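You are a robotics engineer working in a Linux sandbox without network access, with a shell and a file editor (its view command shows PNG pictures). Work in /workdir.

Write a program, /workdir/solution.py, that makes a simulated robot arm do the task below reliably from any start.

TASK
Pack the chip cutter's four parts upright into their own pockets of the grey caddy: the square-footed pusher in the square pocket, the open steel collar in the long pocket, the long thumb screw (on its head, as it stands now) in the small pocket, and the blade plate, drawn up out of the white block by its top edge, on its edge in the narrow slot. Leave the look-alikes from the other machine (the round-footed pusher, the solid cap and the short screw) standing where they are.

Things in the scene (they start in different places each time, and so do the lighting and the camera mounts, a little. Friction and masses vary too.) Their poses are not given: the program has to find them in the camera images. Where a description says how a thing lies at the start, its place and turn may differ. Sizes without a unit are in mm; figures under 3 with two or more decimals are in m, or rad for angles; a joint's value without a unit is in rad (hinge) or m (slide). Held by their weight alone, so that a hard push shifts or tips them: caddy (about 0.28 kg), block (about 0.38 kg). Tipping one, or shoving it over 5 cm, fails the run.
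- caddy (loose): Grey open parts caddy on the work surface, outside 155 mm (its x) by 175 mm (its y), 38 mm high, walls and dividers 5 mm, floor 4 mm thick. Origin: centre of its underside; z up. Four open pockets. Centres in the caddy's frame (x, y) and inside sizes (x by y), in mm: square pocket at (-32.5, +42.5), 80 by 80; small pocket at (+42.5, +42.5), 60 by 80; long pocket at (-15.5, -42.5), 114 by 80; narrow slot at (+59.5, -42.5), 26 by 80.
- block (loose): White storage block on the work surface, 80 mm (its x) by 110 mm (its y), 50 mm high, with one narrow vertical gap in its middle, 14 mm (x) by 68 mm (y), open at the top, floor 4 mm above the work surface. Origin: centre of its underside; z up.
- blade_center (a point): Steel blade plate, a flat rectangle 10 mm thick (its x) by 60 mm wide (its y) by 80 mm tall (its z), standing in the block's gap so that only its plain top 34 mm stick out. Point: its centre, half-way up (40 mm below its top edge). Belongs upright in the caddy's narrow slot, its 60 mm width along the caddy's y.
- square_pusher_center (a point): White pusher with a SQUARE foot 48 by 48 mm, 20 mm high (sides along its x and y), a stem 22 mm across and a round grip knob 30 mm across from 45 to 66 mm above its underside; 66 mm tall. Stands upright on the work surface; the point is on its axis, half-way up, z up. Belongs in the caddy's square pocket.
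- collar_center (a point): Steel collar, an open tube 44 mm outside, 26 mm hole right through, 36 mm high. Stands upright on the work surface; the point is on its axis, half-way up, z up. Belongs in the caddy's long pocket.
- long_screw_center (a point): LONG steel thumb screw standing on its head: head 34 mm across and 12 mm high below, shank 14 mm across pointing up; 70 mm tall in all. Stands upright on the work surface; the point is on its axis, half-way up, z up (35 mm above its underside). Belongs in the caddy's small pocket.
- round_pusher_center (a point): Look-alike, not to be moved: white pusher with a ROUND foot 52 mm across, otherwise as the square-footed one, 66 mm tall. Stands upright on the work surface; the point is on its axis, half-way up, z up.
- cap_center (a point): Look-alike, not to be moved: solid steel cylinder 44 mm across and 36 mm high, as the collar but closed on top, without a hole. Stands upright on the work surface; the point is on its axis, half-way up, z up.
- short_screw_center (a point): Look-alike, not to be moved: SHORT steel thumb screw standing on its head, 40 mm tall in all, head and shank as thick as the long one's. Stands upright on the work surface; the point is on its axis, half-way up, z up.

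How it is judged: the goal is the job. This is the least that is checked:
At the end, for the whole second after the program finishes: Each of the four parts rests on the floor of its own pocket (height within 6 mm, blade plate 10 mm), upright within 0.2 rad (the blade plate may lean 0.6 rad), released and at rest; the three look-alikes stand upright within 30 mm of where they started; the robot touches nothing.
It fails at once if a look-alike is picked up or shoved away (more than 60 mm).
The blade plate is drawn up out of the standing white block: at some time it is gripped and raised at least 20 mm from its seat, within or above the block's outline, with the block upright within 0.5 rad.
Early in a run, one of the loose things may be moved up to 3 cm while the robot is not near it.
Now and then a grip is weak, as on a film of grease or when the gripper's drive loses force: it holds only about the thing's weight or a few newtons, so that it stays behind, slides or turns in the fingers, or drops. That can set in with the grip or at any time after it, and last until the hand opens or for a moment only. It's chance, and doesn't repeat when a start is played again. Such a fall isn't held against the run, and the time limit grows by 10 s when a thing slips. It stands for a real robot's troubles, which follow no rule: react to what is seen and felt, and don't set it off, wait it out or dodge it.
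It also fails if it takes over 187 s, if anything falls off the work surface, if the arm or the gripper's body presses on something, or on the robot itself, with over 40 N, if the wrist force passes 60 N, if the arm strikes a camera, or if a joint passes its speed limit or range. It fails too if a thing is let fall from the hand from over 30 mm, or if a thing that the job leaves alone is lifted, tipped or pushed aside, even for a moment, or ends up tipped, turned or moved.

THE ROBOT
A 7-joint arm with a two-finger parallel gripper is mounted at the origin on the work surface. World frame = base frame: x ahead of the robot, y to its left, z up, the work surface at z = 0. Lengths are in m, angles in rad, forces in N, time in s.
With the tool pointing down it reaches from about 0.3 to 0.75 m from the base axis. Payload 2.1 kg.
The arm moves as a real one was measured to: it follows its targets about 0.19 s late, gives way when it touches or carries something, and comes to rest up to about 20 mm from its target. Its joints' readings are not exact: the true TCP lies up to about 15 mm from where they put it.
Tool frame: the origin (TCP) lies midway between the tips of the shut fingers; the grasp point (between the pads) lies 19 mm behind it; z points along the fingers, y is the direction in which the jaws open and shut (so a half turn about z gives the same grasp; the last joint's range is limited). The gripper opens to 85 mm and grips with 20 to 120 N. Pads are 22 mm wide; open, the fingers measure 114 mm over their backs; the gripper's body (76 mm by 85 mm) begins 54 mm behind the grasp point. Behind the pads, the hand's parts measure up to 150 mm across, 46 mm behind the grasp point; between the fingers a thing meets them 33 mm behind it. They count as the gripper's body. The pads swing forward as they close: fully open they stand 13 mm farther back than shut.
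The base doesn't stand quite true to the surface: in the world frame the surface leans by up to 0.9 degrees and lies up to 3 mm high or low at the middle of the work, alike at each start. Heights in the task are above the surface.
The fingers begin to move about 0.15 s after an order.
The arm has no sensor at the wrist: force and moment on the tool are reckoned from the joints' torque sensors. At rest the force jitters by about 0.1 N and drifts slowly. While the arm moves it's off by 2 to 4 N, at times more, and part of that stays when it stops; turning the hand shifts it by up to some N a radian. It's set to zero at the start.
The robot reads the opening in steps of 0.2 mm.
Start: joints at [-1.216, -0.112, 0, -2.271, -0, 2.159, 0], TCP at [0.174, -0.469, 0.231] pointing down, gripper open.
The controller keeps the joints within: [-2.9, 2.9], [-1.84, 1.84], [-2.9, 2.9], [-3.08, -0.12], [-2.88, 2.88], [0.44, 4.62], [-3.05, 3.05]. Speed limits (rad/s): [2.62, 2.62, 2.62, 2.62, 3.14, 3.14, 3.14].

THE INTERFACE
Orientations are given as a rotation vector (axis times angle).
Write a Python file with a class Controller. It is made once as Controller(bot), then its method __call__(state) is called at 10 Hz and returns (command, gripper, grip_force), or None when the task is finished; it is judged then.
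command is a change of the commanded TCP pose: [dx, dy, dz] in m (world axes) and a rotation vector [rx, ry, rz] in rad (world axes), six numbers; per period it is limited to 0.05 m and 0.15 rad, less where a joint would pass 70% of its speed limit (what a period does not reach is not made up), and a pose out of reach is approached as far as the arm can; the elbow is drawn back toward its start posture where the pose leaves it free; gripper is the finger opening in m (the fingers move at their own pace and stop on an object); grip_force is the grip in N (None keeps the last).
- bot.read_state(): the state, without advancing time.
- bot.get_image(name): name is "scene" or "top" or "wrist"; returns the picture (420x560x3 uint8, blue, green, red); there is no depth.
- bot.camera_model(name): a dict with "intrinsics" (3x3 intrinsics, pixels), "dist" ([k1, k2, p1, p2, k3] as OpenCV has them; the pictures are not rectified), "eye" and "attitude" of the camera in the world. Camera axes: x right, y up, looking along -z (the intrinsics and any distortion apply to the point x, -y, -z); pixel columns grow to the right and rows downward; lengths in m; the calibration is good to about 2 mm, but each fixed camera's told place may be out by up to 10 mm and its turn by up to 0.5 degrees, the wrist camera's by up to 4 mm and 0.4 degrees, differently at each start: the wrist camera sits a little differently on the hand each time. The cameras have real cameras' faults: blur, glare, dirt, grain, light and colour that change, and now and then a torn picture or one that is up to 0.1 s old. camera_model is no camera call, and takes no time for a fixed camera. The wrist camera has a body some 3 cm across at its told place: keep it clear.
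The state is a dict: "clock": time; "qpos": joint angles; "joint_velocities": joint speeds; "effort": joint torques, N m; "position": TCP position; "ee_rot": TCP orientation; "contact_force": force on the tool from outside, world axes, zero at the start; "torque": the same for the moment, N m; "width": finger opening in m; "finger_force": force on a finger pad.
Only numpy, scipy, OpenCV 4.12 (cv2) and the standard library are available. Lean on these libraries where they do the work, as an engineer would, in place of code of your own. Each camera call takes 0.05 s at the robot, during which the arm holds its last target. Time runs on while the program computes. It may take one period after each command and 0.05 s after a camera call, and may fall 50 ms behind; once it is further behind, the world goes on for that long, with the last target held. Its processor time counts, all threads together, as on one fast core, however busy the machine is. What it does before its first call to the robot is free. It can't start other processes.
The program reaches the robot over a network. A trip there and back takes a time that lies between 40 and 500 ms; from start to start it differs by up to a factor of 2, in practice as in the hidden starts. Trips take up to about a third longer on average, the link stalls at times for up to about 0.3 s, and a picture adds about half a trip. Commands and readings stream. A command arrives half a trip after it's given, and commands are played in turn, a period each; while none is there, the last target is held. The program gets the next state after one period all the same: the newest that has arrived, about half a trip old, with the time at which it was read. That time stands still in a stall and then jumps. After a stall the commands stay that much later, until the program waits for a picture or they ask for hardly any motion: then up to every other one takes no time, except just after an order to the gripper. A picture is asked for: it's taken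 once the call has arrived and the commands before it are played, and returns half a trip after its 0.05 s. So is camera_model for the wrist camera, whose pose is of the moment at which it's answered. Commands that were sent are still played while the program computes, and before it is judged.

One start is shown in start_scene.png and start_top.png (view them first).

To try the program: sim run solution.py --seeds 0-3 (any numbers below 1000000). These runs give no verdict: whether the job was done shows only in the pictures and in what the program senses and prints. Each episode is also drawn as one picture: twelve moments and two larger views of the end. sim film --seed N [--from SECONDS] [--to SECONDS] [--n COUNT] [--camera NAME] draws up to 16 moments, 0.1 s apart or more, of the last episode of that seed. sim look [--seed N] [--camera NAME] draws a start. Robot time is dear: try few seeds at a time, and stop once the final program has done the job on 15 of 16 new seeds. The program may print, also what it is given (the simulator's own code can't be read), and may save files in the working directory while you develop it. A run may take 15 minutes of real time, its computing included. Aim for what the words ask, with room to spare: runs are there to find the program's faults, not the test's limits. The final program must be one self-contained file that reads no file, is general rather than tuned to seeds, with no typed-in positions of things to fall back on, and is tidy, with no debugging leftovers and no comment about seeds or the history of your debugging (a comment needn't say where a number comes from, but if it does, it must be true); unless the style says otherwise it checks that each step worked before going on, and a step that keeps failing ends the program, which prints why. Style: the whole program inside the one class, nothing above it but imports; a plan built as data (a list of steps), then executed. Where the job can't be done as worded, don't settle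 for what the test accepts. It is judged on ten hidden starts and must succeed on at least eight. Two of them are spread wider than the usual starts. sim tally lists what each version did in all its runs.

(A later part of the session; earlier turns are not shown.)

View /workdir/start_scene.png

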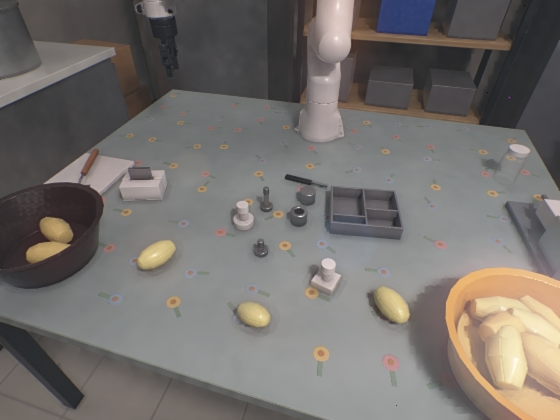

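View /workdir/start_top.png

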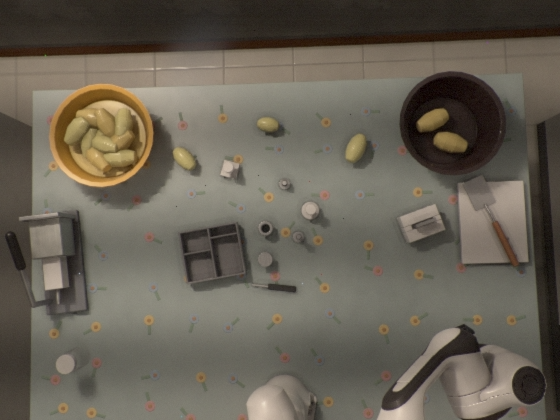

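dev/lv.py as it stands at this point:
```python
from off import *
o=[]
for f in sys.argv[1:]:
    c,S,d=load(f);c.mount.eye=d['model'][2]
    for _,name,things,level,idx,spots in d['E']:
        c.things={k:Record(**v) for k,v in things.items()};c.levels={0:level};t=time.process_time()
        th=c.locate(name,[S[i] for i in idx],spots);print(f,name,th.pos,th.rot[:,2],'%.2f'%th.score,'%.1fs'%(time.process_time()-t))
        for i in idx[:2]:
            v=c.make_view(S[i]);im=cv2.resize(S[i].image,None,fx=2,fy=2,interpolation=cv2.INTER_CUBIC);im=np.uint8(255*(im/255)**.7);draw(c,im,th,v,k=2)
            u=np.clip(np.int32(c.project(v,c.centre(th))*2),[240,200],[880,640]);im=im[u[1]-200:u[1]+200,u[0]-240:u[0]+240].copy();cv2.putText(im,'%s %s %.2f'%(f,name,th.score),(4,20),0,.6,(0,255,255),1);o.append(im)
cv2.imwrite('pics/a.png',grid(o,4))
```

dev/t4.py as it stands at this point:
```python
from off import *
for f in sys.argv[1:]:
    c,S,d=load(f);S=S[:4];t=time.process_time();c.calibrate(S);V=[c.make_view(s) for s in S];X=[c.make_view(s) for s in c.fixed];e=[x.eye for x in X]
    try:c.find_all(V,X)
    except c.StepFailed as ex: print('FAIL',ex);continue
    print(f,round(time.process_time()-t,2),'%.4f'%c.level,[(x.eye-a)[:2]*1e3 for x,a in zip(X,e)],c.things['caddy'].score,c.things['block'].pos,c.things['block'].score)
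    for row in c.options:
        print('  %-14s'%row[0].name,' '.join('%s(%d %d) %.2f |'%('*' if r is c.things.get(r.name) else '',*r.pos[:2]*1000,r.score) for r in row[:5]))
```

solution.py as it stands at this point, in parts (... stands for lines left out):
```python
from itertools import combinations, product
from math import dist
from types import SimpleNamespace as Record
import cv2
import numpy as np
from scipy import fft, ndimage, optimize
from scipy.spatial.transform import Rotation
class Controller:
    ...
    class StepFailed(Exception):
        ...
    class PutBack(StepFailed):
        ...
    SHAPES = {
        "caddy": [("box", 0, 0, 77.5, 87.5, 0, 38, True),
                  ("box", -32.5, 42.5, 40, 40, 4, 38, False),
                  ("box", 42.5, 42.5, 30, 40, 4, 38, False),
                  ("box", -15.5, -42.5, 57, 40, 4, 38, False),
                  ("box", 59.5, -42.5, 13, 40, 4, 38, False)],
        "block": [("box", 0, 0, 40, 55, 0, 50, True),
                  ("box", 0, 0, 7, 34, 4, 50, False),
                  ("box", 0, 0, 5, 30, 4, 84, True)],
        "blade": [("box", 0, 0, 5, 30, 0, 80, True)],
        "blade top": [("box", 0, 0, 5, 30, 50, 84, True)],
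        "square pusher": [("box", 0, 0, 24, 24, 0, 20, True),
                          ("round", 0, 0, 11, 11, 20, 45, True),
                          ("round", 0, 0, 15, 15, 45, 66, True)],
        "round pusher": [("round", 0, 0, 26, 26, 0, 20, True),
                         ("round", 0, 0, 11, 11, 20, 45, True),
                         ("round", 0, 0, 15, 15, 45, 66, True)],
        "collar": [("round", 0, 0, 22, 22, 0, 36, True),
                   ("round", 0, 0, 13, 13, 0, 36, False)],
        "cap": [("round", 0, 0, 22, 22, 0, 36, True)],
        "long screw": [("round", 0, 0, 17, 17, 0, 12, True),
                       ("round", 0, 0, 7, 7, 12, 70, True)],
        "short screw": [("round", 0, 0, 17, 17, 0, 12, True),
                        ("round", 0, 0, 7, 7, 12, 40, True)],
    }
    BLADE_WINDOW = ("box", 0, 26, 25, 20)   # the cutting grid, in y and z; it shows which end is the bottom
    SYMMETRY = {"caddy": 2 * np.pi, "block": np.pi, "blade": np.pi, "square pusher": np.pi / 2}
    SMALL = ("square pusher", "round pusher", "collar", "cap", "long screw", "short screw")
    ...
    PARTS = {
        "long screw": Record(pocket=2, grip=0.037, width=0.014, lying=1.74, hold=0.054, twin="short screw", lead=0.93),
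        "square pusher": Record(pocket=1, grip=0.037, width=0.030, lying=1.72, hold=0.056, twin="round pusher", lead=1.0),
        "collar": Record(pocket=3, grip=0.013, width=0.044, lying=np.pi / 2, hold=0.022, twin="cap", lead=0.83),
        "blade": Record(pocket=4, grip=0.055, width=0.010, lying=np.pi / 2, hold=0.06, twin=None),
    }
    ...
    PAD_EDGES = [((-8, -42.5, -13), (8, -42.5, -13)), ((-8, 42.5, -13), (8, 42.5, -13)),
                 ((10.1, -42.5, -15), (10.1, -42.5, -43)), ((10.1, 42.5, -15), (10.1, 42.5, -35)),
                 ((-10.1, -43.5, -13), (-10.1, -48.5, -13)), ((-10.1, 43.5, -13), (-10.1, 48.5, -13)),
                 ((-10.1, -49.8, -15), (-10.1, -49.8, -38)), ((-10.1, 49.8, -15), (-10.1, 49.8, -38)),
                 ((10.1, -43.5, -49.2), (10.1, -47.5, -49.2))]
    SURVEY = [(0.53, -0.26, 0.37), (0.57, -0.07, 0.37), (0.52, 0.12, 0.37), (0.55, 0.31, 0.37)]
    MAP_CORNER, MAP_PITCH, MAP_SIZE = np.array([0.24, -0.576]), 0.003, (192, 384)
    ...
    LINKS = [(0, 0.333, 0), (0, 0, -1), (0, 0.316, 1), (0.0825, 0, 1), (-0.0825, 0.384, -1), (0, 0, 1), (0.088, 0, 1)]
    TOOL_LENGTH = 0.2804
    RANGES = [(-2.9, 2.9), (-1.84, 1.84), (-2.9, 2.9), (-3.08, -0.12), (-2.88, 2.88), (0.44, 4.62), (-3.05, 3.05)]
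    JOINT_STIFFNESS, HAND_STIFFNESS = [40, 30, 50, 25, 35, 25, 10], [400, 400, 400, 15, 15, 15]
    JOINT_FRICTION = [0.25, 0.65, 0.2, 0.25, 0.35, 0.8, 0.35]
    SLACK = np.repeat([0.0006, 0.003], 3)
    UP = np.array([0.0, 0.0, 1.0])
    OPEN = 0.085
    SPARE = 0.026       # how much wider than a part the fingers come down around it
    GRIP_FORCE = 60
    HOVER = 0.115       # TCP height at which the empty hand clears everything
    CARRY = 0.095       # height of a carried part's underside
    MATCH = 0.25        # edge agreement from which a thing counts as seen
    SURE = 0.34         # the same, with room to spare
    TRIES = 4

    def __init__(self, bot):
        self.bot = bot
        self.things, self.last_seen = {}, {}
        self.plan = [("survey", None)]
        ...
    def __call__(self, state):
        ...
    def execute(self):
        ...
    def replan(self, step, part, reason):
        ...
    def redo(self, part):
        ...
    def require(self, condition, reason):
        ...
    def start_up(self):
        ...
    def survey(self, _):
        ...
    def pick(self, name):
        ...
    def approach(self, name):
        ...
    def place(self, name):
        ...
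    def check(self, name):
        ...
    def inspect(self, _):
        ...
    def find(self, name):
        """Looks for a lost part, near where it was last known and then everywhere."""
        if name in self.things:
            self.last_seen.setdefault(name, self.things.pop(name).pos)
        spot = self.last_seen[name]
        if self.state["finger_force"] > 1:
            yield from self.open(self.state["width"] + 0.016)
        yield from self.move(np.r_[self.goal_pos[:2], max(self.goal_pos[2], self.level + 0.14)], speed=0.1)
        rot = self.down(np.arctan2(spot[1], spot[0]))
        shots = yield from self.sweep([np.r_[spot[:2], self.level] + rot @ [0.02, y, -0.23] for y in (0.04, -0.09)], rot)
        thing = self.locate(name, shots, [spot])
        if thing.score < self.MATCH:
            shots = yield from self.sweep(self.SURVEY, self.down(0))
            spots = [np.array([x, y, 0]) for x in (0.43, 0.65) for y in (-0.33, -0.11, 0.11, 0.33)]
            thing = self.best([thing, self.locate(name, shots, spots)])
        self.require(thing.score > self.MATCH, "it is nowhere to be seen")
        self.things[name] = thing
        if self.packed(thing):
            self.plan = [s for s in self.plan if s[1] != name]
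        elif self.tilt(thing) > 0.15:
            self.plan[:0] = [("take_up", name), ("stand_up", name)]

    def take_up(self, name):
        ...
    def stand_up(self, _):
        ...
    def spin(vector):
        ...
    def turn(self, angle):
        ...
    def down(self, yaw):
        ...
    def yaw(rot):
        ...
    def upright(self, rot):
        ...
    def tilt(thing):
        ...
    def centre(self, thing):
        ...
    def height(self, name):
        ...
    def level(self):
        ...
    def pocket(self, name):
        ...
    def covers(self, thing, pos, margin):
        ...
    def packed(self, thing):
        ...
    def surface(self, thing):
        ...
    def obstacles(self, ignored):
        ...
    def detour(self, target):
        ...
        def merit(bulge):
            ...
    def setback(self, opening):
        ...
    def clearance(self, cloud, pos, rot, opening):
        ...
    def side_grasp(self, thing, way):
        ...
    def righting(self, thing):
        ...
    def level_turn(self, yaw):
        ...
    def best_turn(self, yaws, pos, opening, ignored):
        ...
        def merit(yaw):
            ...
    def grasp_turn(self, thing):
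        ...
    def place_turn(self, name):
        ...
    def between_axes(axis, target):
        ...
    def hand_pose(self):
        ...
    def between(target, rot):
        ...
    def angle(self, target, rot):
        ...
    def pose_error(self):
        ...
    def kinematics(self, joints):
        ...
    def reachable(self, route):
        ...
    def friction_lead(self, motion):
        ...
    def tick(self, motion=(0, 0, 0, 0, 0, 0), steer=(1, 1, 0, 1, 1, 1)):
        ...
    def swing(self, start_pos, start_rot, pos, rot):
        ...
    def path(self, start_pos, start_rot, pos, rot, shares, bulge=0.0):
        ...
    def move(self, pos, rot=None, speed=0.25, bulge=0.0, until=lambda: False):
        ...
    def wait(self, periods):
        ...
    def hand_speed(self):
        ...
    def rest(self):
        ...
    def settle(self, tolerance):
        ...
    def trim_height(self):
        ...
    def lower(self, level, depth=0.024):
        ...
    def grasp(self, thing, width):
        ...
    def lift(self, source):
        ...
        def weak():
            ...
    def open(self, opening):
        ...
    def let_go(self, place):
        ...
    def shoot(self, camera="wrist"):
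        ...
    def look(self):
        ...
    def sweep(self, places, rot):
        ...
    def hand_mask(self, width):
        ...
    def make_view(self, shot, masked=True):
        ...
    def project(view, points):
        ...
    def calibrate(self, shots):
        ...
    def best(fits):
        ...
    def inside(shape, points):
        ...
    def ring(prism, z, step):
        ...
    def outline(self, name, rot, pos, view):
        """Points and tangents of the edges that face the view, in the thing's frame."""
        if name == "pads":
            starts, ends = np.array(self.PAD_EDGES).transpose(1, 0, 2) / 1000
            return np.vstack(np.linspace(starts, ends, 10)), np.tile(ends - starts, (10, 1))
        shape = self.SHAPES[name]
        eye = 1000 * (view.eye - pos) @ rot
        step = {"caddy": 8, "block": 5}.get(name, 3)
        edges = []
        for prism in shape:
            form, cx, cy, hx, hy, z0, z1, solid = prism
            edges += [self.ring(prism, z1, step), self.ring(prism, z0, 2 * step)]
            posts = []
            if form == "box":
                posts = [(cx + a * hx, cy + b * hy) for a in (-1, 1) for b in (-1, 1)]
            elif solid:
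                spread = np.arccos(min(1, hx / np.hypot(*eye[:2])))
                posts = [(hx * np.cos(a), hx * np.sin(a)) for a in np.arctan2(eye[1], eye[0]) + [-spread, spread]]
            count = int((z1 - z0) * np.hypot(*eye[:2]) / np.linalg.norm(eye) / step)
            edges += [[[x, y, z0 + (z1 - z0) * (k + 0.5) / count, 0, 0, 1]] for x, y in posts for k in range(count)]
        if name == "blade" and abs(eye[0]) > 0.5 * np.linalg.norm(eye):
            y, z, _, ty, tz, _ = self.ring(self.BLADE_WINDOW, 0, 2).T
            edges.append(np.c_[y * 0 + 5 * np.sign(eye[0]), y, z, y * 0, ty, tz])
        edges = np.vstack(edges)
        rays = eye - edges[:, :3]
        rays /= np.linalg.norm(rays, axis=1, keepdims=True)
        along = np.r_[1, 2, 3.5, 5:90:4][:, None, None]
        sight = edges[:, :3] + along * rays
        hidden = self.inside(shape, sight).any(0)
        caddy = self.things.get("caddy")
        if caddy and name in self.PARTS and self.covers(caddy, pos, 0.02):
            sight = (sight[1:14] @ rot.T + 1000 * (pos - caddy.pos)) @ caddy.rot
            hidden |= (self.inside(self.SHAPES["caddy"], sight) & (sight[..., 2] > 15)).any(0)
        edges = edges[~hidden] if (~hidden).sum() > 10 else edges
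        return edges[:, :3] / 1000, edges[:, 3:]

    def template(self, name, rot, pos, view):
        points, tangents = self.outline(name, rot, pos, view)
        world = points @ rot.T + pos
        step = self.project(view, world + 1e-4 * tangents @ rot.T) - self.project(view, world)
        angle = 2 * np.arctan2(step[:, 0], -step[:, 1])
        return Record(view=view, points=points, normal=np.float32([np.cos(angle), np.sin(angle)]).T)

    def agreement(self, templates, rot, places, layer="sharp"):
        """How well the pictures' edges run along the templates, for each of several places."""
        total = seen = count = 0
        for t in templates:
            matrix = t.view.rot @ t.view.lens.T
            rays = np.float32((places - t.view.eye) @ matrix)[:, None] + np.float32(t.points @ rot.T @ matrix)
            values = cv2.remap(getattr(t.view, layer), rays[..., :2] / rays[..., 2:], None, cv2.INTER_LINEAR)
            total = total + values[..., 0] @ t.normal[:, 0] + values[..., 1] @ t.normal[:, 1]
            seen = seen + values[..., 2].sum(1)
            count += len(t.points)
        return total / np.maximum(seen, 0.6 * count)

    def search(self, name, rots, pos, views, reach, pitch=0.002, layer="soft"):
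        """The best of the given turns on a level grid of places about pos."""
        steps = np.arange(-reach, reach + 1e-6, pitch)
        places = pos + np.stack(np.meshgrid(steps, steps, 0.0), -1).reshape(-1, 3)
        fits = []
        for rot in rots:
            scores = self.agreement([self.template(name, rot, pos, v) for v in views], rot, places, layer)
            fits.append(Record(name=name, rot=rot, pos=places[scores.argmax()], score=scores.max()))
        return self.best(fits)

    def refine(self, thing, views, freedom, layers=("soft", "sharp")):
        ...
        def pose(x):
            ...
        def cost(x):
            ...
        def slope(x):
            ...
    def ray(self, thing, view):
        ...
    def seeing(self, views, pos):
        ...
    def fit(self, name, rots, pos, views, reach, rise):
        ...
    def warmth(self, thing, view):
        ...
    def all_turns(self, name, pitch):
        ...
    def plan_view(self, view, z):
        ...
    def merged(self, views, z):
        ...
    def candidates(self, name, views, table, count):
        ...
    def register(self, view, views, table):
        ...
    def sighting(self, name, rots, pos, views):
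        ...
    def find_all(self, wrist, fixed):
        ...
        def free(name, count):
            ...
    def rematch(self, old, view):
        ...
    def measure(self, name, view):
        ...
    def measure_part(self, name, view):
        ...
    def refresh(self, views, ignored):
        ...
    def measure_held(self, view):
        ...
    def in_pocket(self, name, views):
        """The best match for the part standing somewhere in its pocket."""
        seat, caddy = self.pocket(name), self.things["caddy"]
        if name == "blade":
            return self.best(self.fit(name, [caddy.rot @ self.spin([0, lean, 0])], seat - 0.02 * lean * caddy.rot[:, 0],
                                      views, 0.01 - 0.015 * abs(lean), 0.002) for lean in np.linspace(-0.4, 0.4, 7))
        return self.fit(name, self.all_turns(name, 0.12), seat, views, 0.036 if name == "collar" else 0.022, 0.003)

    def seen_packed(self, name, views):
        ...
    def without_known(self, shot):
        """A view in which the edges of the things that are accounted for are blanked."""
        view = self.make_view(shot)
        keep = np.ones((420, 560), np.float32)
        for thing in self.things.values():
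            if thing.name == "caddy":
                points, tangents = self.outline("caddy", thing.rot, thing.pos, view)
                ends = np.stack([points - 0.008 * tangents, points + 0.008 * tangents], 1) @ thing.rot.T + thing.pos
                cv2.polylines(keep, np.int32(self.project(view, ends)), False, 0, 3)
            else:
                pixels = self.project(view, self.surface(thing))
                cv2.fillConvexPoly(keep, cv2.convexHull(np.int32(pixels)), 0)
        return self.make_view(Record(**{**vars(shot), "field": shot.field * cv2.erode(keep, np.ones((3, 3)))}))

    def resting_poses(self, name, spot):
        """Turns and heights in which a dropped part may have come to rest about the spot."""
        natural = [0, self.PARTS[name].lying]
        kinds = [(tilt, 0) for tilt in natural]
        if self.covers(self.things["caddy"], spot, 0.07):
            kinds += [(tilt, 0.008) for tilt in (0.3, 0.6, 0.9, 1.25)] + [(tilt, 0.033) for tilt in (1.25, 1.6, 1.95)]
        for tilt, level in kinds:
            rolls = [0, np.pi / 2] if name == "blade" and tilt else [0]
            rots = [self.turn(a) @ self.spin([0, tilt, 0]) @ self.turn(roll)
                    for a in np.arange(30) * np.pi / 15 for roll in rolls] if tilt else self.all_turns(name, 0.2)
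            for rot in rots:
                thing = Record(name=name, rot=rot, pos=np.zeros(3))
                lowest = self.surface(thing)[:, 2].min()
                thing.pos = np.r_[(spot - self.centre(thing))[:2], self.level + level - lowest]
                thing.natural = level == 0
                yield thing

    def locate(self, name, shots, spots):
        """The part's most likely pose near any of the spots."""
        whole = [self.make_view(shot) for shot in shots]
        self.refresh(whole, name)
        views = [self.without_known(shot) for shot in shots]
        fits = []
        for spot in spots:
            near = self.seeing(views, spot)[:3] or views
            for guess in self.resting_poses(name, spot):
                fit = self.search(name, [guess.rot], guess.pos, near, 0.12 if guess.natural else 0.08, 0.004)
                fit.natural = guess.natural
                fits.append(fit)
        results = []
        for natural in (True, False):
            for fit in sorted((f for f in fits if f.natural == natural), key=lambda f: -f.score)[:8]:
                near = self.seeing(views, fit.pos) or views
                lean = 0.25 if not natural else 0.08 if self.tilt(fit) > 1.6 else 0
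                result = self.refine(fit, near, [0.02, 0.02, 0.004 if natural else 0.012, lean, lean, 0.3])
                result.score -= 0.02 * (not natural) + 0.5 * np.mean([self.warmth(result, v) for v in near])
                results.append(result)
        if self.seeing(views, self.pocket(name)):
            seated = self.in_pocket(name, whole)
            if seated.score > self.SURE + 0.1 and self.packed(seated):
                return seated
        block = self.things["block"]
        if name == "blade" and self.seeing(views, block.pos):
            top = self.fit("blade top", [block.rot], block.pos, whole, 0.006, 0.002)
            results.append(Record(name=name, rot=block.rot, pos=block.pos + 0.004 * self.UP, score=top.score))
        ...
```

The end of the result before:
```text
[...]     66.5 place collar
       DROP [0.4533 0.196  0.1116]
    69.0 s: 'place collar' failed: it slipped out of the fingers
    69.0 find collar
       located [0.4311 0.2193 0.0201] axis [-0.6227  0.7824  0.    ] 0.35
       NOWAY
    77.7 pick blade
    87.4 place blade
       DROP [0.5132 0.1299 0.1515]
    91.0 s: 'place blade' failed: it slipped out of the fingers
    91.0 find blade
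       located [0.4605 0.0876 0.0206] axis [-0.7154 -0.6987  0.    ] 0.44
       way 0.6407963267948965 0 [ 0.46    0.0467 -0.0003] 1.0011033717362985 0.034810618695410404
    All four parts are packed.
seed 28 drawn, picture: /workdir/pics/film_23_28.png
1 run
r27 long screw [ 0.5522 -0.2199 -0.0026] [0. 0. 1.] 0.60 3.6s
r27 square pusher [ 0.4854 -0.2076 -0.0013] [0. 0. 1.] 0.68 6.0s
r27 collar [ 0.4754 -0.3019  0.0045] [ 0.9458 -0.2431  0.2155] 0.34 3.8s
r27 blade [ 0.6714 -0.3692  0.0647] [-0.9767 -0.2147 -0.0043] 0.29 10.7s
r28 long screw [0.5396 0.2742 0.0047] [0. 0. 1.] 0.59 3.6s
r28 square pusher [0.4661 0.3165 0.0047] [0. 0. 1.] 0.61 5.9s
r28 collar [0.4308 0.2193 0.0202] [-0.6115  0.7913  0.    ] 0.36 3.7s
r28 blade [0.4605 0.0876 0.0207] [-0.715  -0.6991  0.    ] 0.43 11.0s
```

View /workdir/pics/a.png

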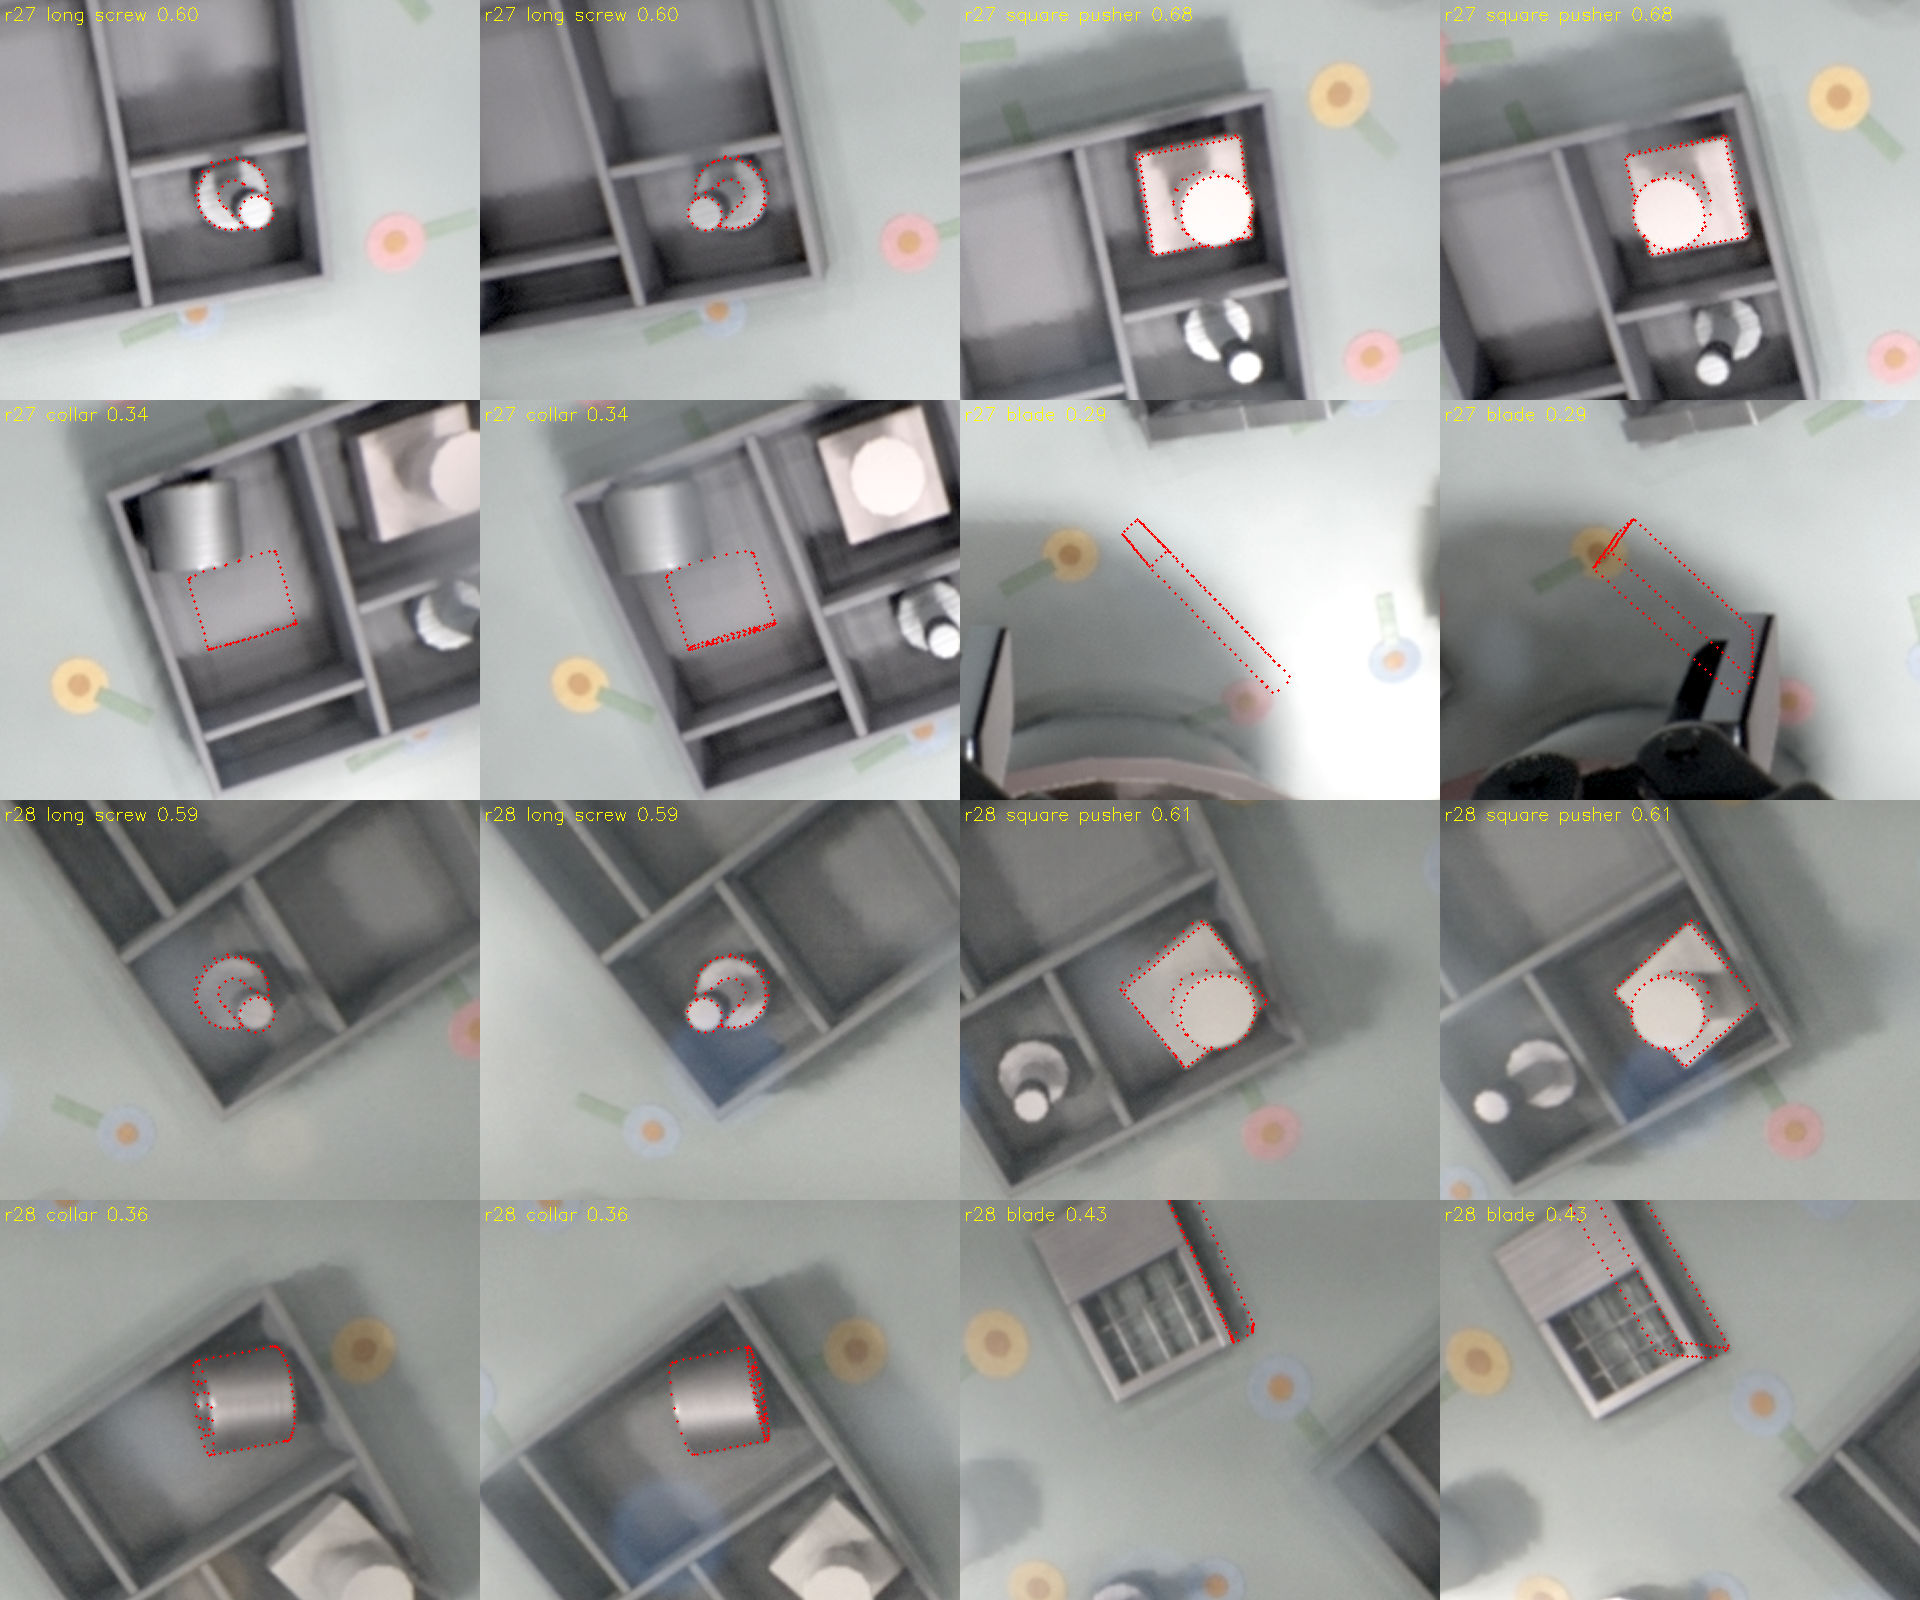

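```bash
cd /workdir; cp data/r27.pkl data/d27.pkl; cp data/r28.pkl data/d28.pkl; python3 - <<'E'
s=open('solution.py').read()
def rep(a,b,new):
    global s
    i=s.index(a);j=s.index(b,i) if b else len(s);s=s[:i]+new+s[j:]
def one(a,b):
    global s
    assert s.count(a)==1,(a,s.count(a));s=s.replace(a,b)
one('''        return Record(view=view, points=points, normal=np.float32([np.cos(angle), np.sin(angle)]).T)''','''        length = np.hypot(*step.T)
        weight = np.float32(np.minimum(1, length / np.percentile(length, 70)))
        return Record(view=view, points=points, weight=weight, normal=np.float32([np.cos(angle), np.sin(angle)] * weight).T)''')
one("seen = seen + values[..., 2].sum(1)\n            count += len(t.points)","seen = seen + values[..., 2] @ t.weight\n            count += t.weight.sum()")
one('''            count = int((z1 - z0) * np.hypot(*eye[:2]) / np.linalg.norm(eye) / step)
''','''            count = int((z1 - z0) / step)
''')
one("np.tile(ends - starts, (10, 1))","np.tile(np.sign(ends - starts), (10, 1))")
one('''        return self.make_view(Record(**{**vars(shot), "field": shot.field * cv2.erode(keep, np.ones((3, 3)))}))''','''        crisp = 1.3 * (shot.field - 0.8 * ndimage.gaussian_filter(shot.field, 3))
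        return self.make_view(Record(**{**vars(shot), "field": crisp * cv2.erode(keep, np.ones((3, 3)))}))''')
one('are blanked."""','are blanked, and soft shadows too."""')
rep("    def resting_poses(",None,'''    def resting_poses(self, name, spot):
        """Families of poses in which a dropped part may have come to rest about the spot."""
        lying = self.PARTS[name].lying
        kinds = [(0, 0, 0), (lying, 0, 0)] + [(lying, np.pi / 2, 0)] * (name == "blade")
        if self.covers(self.things["caddy"], spot, 0.07):
            kinds += [(tilt, 0, 0.008) for tilt in (0.35, 0.7, 1.05)] + [(tilt, 0, 0.03) for tilt in (1.2, 1.6, 2.0)]
        for tilt, roll, lift in kinds:
            attitude = self.spin([0, tilt, 0]) @ self.turn(roll)
            lowest = self.surface(Record(name=name, rot=attitude, pos=0))[:, 2].min()
            turns = [self.turn(a) for a in np.arange(36) * np.pi / 18] if tilt else self.all_turns(name, 0.2)
            yield Record(rots=[turn @ attitude for turn in turns], z=self.level + lift - lowest, propped=lift > 0)

    def locate(self, name, shots, spots):
        """The part's most likely pose near any of the spots."""
        whole = [self.make_view(shot) for shot in shots]
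        self.refresh(whole, name)
        if self.seeing(whole, self.pocket(name)):
            seated = self.in_pocket(name, whole)
            if seated.score > self.SURE + 0.1 and self.packed(seated):
                return seated
        block = self.things["block"]
        if name == "blade" and self.seeing(whole, block.pos):
            top = self.fit("blade top", [block.rot], block.pos, whole, 0.006, 0.002)
            if top.score > self.SURE + 0.1:
                return Record(name=name, rot=block.rot, pos=block.pos + 0.004 * self.UP, score=top.score)
        views = [self.without_known(shot) for shot in shots]
        fits = []
        for spot in spots:
            near = self.seeing(views, spot)[:2] or views[:2]
            for family in self.resting_poses(name, spot):
                middles = [np.r_[spot[:2] - rot[:2, 2] * self.height(name) / 2, family.z] for rot in family.rots]
                rough = [self.search(name, [rot], pos, near, 0.07 if family.propped else 0.12, 0.0035)
                         for rot, pos in zip(family.rots, middles)]
                lean = 0.25 if family.propped else 0.08 * (self.tilt(rough[0]) > 1.6)
                for fit in sorted(rough, key=lambda f: -f.score)[:3]:
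                    fit = self.refine(fit, near, [0.02, 0.02, 0.012 if family.propped else 0.004, lean, lean, 0.3])
                    fit.score -= 0.03 * family.propped + 0.5 * np.mean([self.warmth(fit, v) for v in near])
                    fits.append(fit)
        return self.best(fits)
''')
open('solution.py','w').write(s)
E
sed -i "s/            u=np.clip/            if th.score<.3:im=cv2.resize(im,(480,400));o.append(im);continue\n            u=np.clip/" dev/lv.py
OMP_NUM_THREADS=1 python3 dev/lv.py d27 d28 d24; python3 - <<'E'
import pickle,glob
for f in sorted(glob.glob('/workdir/data/r*.pkl')):
    L=pickle.load(open(f,'rb'))['L'];print(f[-8:],[(round(l['clock'],1),round(l['finger_force'])) for l in L if l['tag'][:5]=='place' and l['op']==0 and 0<l['finger_force']<45][:8])
E
```

View /workdir/pics/a.png

```text
d27 long screw [ 0.5522 -0.2199 -0.0016] [0. 0. 1.] 0.58 0.1s
d27 square pusher [ 0.4854 -0.2076 -0.0014] [0. 0. 1.] 0.68 0.2s
d27 collar [ 0.4687 -0.3062  0.0193] [-0.9337  0.3581  0.    ] 0.24 4.9s
d27 blade [ 0.4287 -0.3263  0.0081] [0.4001 0.9165 0.    ] 0.15 10.8s
d28 long screw [0.5396 0.2742 0.0049] [0. 0. 1.] 0.59 0.1s
d28 square pusher [0.466  0.3165 0.0045] [0. 0. 1.] 0.60 0.2s
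d28 collar [0.4092 0.2479 0.021 ] [ 0.5951 -0.8036  0.    ] 0.34 4.7s
d28 blade [0.4626 0.0896 0.0202] [-0.7129 -0.7012  0.    ] 0.31 10.3s
d24 long screw [0.4504 0.0456 0.0127] [-0.8157 -0.5536 -0.1676] 0.35 1.2s
d24 blade [0.6459 0.0965 0.0013] [ 0.9978 -0.0667  0.    ] 0.45 4.7s
d24 blade [0.6457 0.0967 0.0037] [ 0.9973 -0.073   0.    ] 0.48 4.6s
/r11.pkl []
/r18.pkl []
/r20.pkl []
/r21.pkl []
/r22.pkl []
/r25.pkl []
/r26.pkl [(36.6, 34), (36.7, 34), (36.8, 34), (36.9, 34), (37.0, 34), (37.1, 34), (37.2, 34), (37.3, 34)]
/r27.pkl [(27.8, 5), (48.1, 29), (96.6, 29)]
/r28.pkl [(26.8, 5), (46.4, 27)]
a/r4.pkl []
a/r6.pkl []
a/r9.pkl [(24.9, 8)]
```

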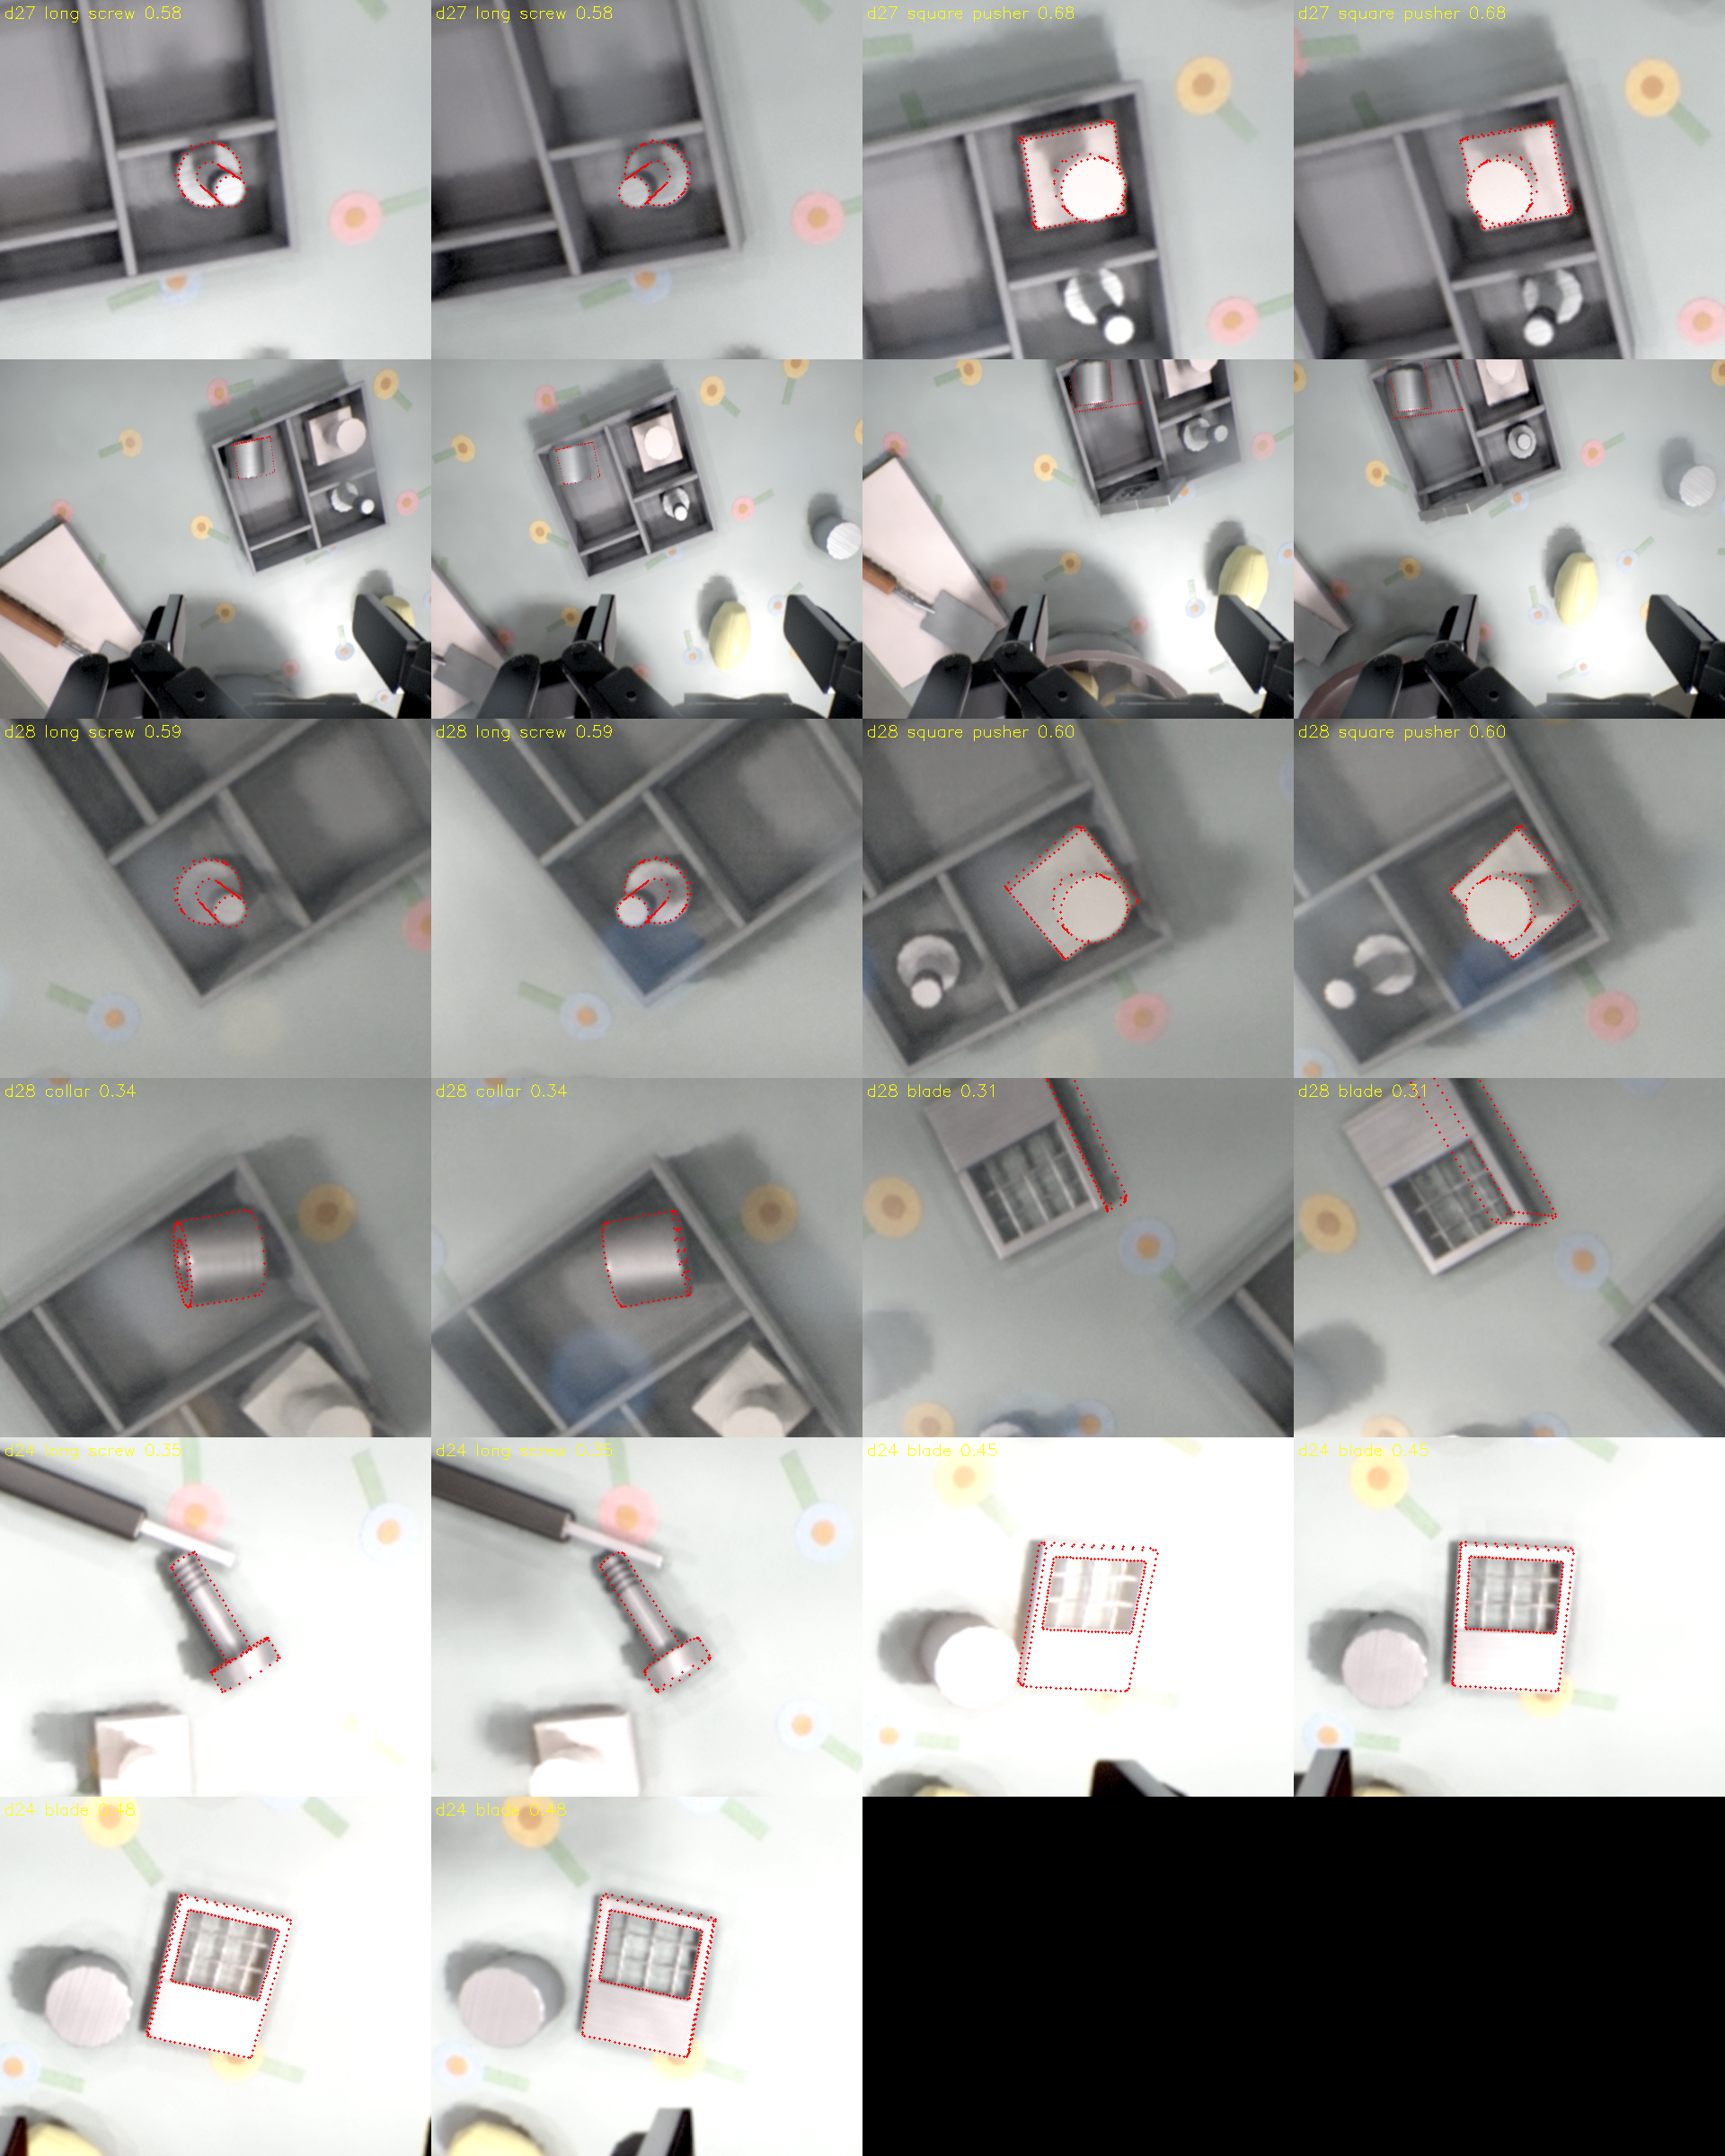

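```bash
cd /workdir; python3 - <<'E'
s=open('solution.py').read()
def one(a,b):
    global s
    assert s.count(a)==1,(a,s.count(a));s=s.replace(a,b)
one('''    def template(self, name, rot, pos, view):
        points, tangents = self.outline(name, rot, pos, view)
''','''    def template(self, name, rot, pos, view, most=1000):
        """At most so many outline points, each with its edge's doubled normal and its weight in the view."""
        points, tangents = self.outline(name, rot, pos, view)
        kept = np.linspace(0, len(points) - 1, min(most, len(points))).astype(int)
        points, tangents = points[kept], tangents[kept]
''')
one('''            scores = self.agreement([self.template(name, rot, pos, v) for v in views], rot, places, layer)''','''            templates = [self.template(name, rot, pos, v, max(48, 150000 // len(places))) for v in views]
            scores = self.agreement(templates, rot, places, layer)''')
one("0.07 if family.propped else 0.12, 0.0035","0.08 if family.propped else 0.16, 0.004")
one('''        if self.seeing(whole, self.pocket(name)):
            seated = self.in_pocket(name, whole)
            if seated.score > self.SURE + 0.1 and self.packed(seated):
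                return seated
''','''        fits = [fit for fit in [self.in_pocket(name, whole)] if self.seeing(whole, fit.pos) and self.packed(fit)]
''')
one('''            if top.score > self.SURE + 0.1:
                return Record(name=name, rot=block.rot, pos=block.pos + 0.004 * self.UP, score=top.score)
        views = [self.without_known(shot) for shot in shots]
        fits = []
''','''            fits.append(Record(name=name, rot=block.rot, pos=block.pos + 0.004 * self.UP, score=top.score))
        if any(fit.score > self.SURE + 0.1 for fit in fits):
            return self.best(fits)
        for fit in fits:
            fit.score -= 0.08   # the views used below give lower scores
        views = [self.without_known(shot) for shot in shots]
''')
one("for lean in np.linspace(-0.4, 0.4, 7))","for lean in np.linspace(-0.42, 0.42, 11))")
one("        if thing.score < self.MATCH:\n            shots","        if thing.score < self.TRACE:\n            shots")
one('self.require(thing.score > self.MATCH, "it is nowhere','self.require(thing.score > self.TRACE, "it is nowhere')
one("    SURE = 0.34 ","    TRACE = 0.2         # the same for a lost part, which is sought in its sharpest edges only\n    SURE = 0.34 ")
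open('solution.py','w').write(s)
E
OMP_NUM_THREADS=1 python3 dev/lv.py d27 d28 d24;OMP_NUM_THREADS=1 python3 dev/t4.py s4 s9 s18 | cut -c1-100
```

```text
d27 long screw [ 0.5522 -0.2199 -0.0016] [0. 0. 1.] 0.58 0.1s
d27 square pusher [ 0.4854 -0.2076 -0.0014] [0. 0. 1.] 0.68 0.2s
d27 collar [ 0.4649 -0.3161  0.016 ] [-0.9232  0.3842  0.    ] 0.29 4.1s
d27 blade [ 0.5496 -0.3263 -0.0024] [ 0.1428 -0.0599  0.9879] 0.27 6.1s
d28 long screw [0.5396 0.2742 0.0049] [0. 0. 1.] 0.59 0.1s
d28 square pusher [0.466  0.3165 0.0045] [0. 0. 1.] 0.60 0.2s
d28 collar [0.4093 0.248  0.0204] [ 0.5913 -0.8065  0.    ] 0.34 4.1s
d28 blade [ 0.4859  0.0623 -0.0015] [-0.7148 -0.6994  0.    ] 0.44 6.0s
d24 long screw [0.4503 0.0457 0.0122] [-0.8162 -0.5565 -0.1557] 0.35 1.1s
d24 blade [0.6459 0.0965 0.0012] [ 0.9977 -0.0676  0.    ] 0.45 2.5s
d24 blade [0.6458 0.0967 0.0035] [ 0.9975 -0.0711  0.    ] 0.47 2.5s
s4 2.29 0.0043 [array([ 24., -12.]), array([30., -6.])] 0.4808399296469158 [ 0.536  -0.374   0.0043]
  square pusher  *(545 -46) 0.51 | (450 84) 0.38 | (640 -29) 0.29 | (729 -97) 0.25 | (533 32) 0.22 |
  round pusher   *(450 84) 0.57 | (545 -46) 0.39 | (640 -41) 0.30 | (733 -101) 0.30 | (534 32) 0.27 
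  collar         *(646 -38) 0.58 | (739 -99) 0.41 | (685 85) 0.33 | (532 29) 0.31 | (449 88) 0.30 |
  cap            *(739 -99) 0.56 | (646 -38) 0.53 | (454 81) 0.39 | (685 75) 0.39 | (532 27) 0.36 |
  long screw     *(533 24) 0.43 | (695 72) 0.29 | (659 -42) 0.28 | (445 83) 0.26 | (555 -64) 0.25 |
  short screw    *(695 71) 0.40 | (533 24) 0.36 | (648 -43) 0.35 | (554 -63) 0.32 | (445 83) 0.31 |
s9 2.3 -0.0039 [array([ 6., -9.]), array([33., -6.])] 0.4786753414405716 [ 0.456   0.345  -0.0039] 0
  square pusher  *(528 117) 0.53 | (595 46) 0.35 | (473 -33) 0.28 | (452 -152) 0.23 | (665 -53) 0.22
  round pusher   *(595 50) 0.50 | (528 117) 0.40 | (473 -34) 0.33 | (665 -54) 0.27 | (451 -148) 0.26
  collar         *(471 -36) 0.55 | (668 -57) 0.36 | (667 103) 0.28 | (598 52) 0.26 | (449 -141) 0.25
  cap            *(668 -55) 0.50 | (471 -36) 0.48 | (668 105) 0.35 | (598 53) 0.33 | (445 -151) 0.32
  long screw     *(445 -151) 0.43 | (469 -38) 0.33 | (533 120) 0.28 | (677 107) 0.25 | (609 44) 0.22
  short screw    (470 -39) 0.39 | (445 -151) 0.35 | *(678 107) 0.34 | (533 120) 0.32 | (610 44) 0.28
s18 2.34 0.0013 [array([ 15., -15.]), array([ 12., -15.])] 0.4556223976871241 [0.557  0.338  0.0013]
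  square pusher  *(543 27) 0.54 | (452 60) 0.37 | (630 -24) 0.27 | (447 -25) 0.22 | (709 -28) 0.21 |
  round pusher   *(453 60) 0.55 | (542 25) 0.41 | (631 -24) 0.33 | (445 -9) 0.26 | (716 -35) 0.26 |
  collar         *(635 -31) 0.49 | (721 -44) 0.33 | (661 91) 0.30 | (457 69) 0.29 | (376 11) 0.27 |
  cap            *(721 -44) 0.44 | (635 -31) 0.41 | (455 66) 0.38 | (661 81) 0.36 | (445 -11) 0.34 |
  long screw     *(442 -18) 0.37 | (670 83) 0.28 | (449 56) 0.25 | (642 -52) 0.24 | (549 20) 0.22 |
  short screw    *(670 79) 0.37 | (639 -36) 0.31 | (441 -17) 0.30 | (449 56) 0.28 | (549 19) 0.26 |
```

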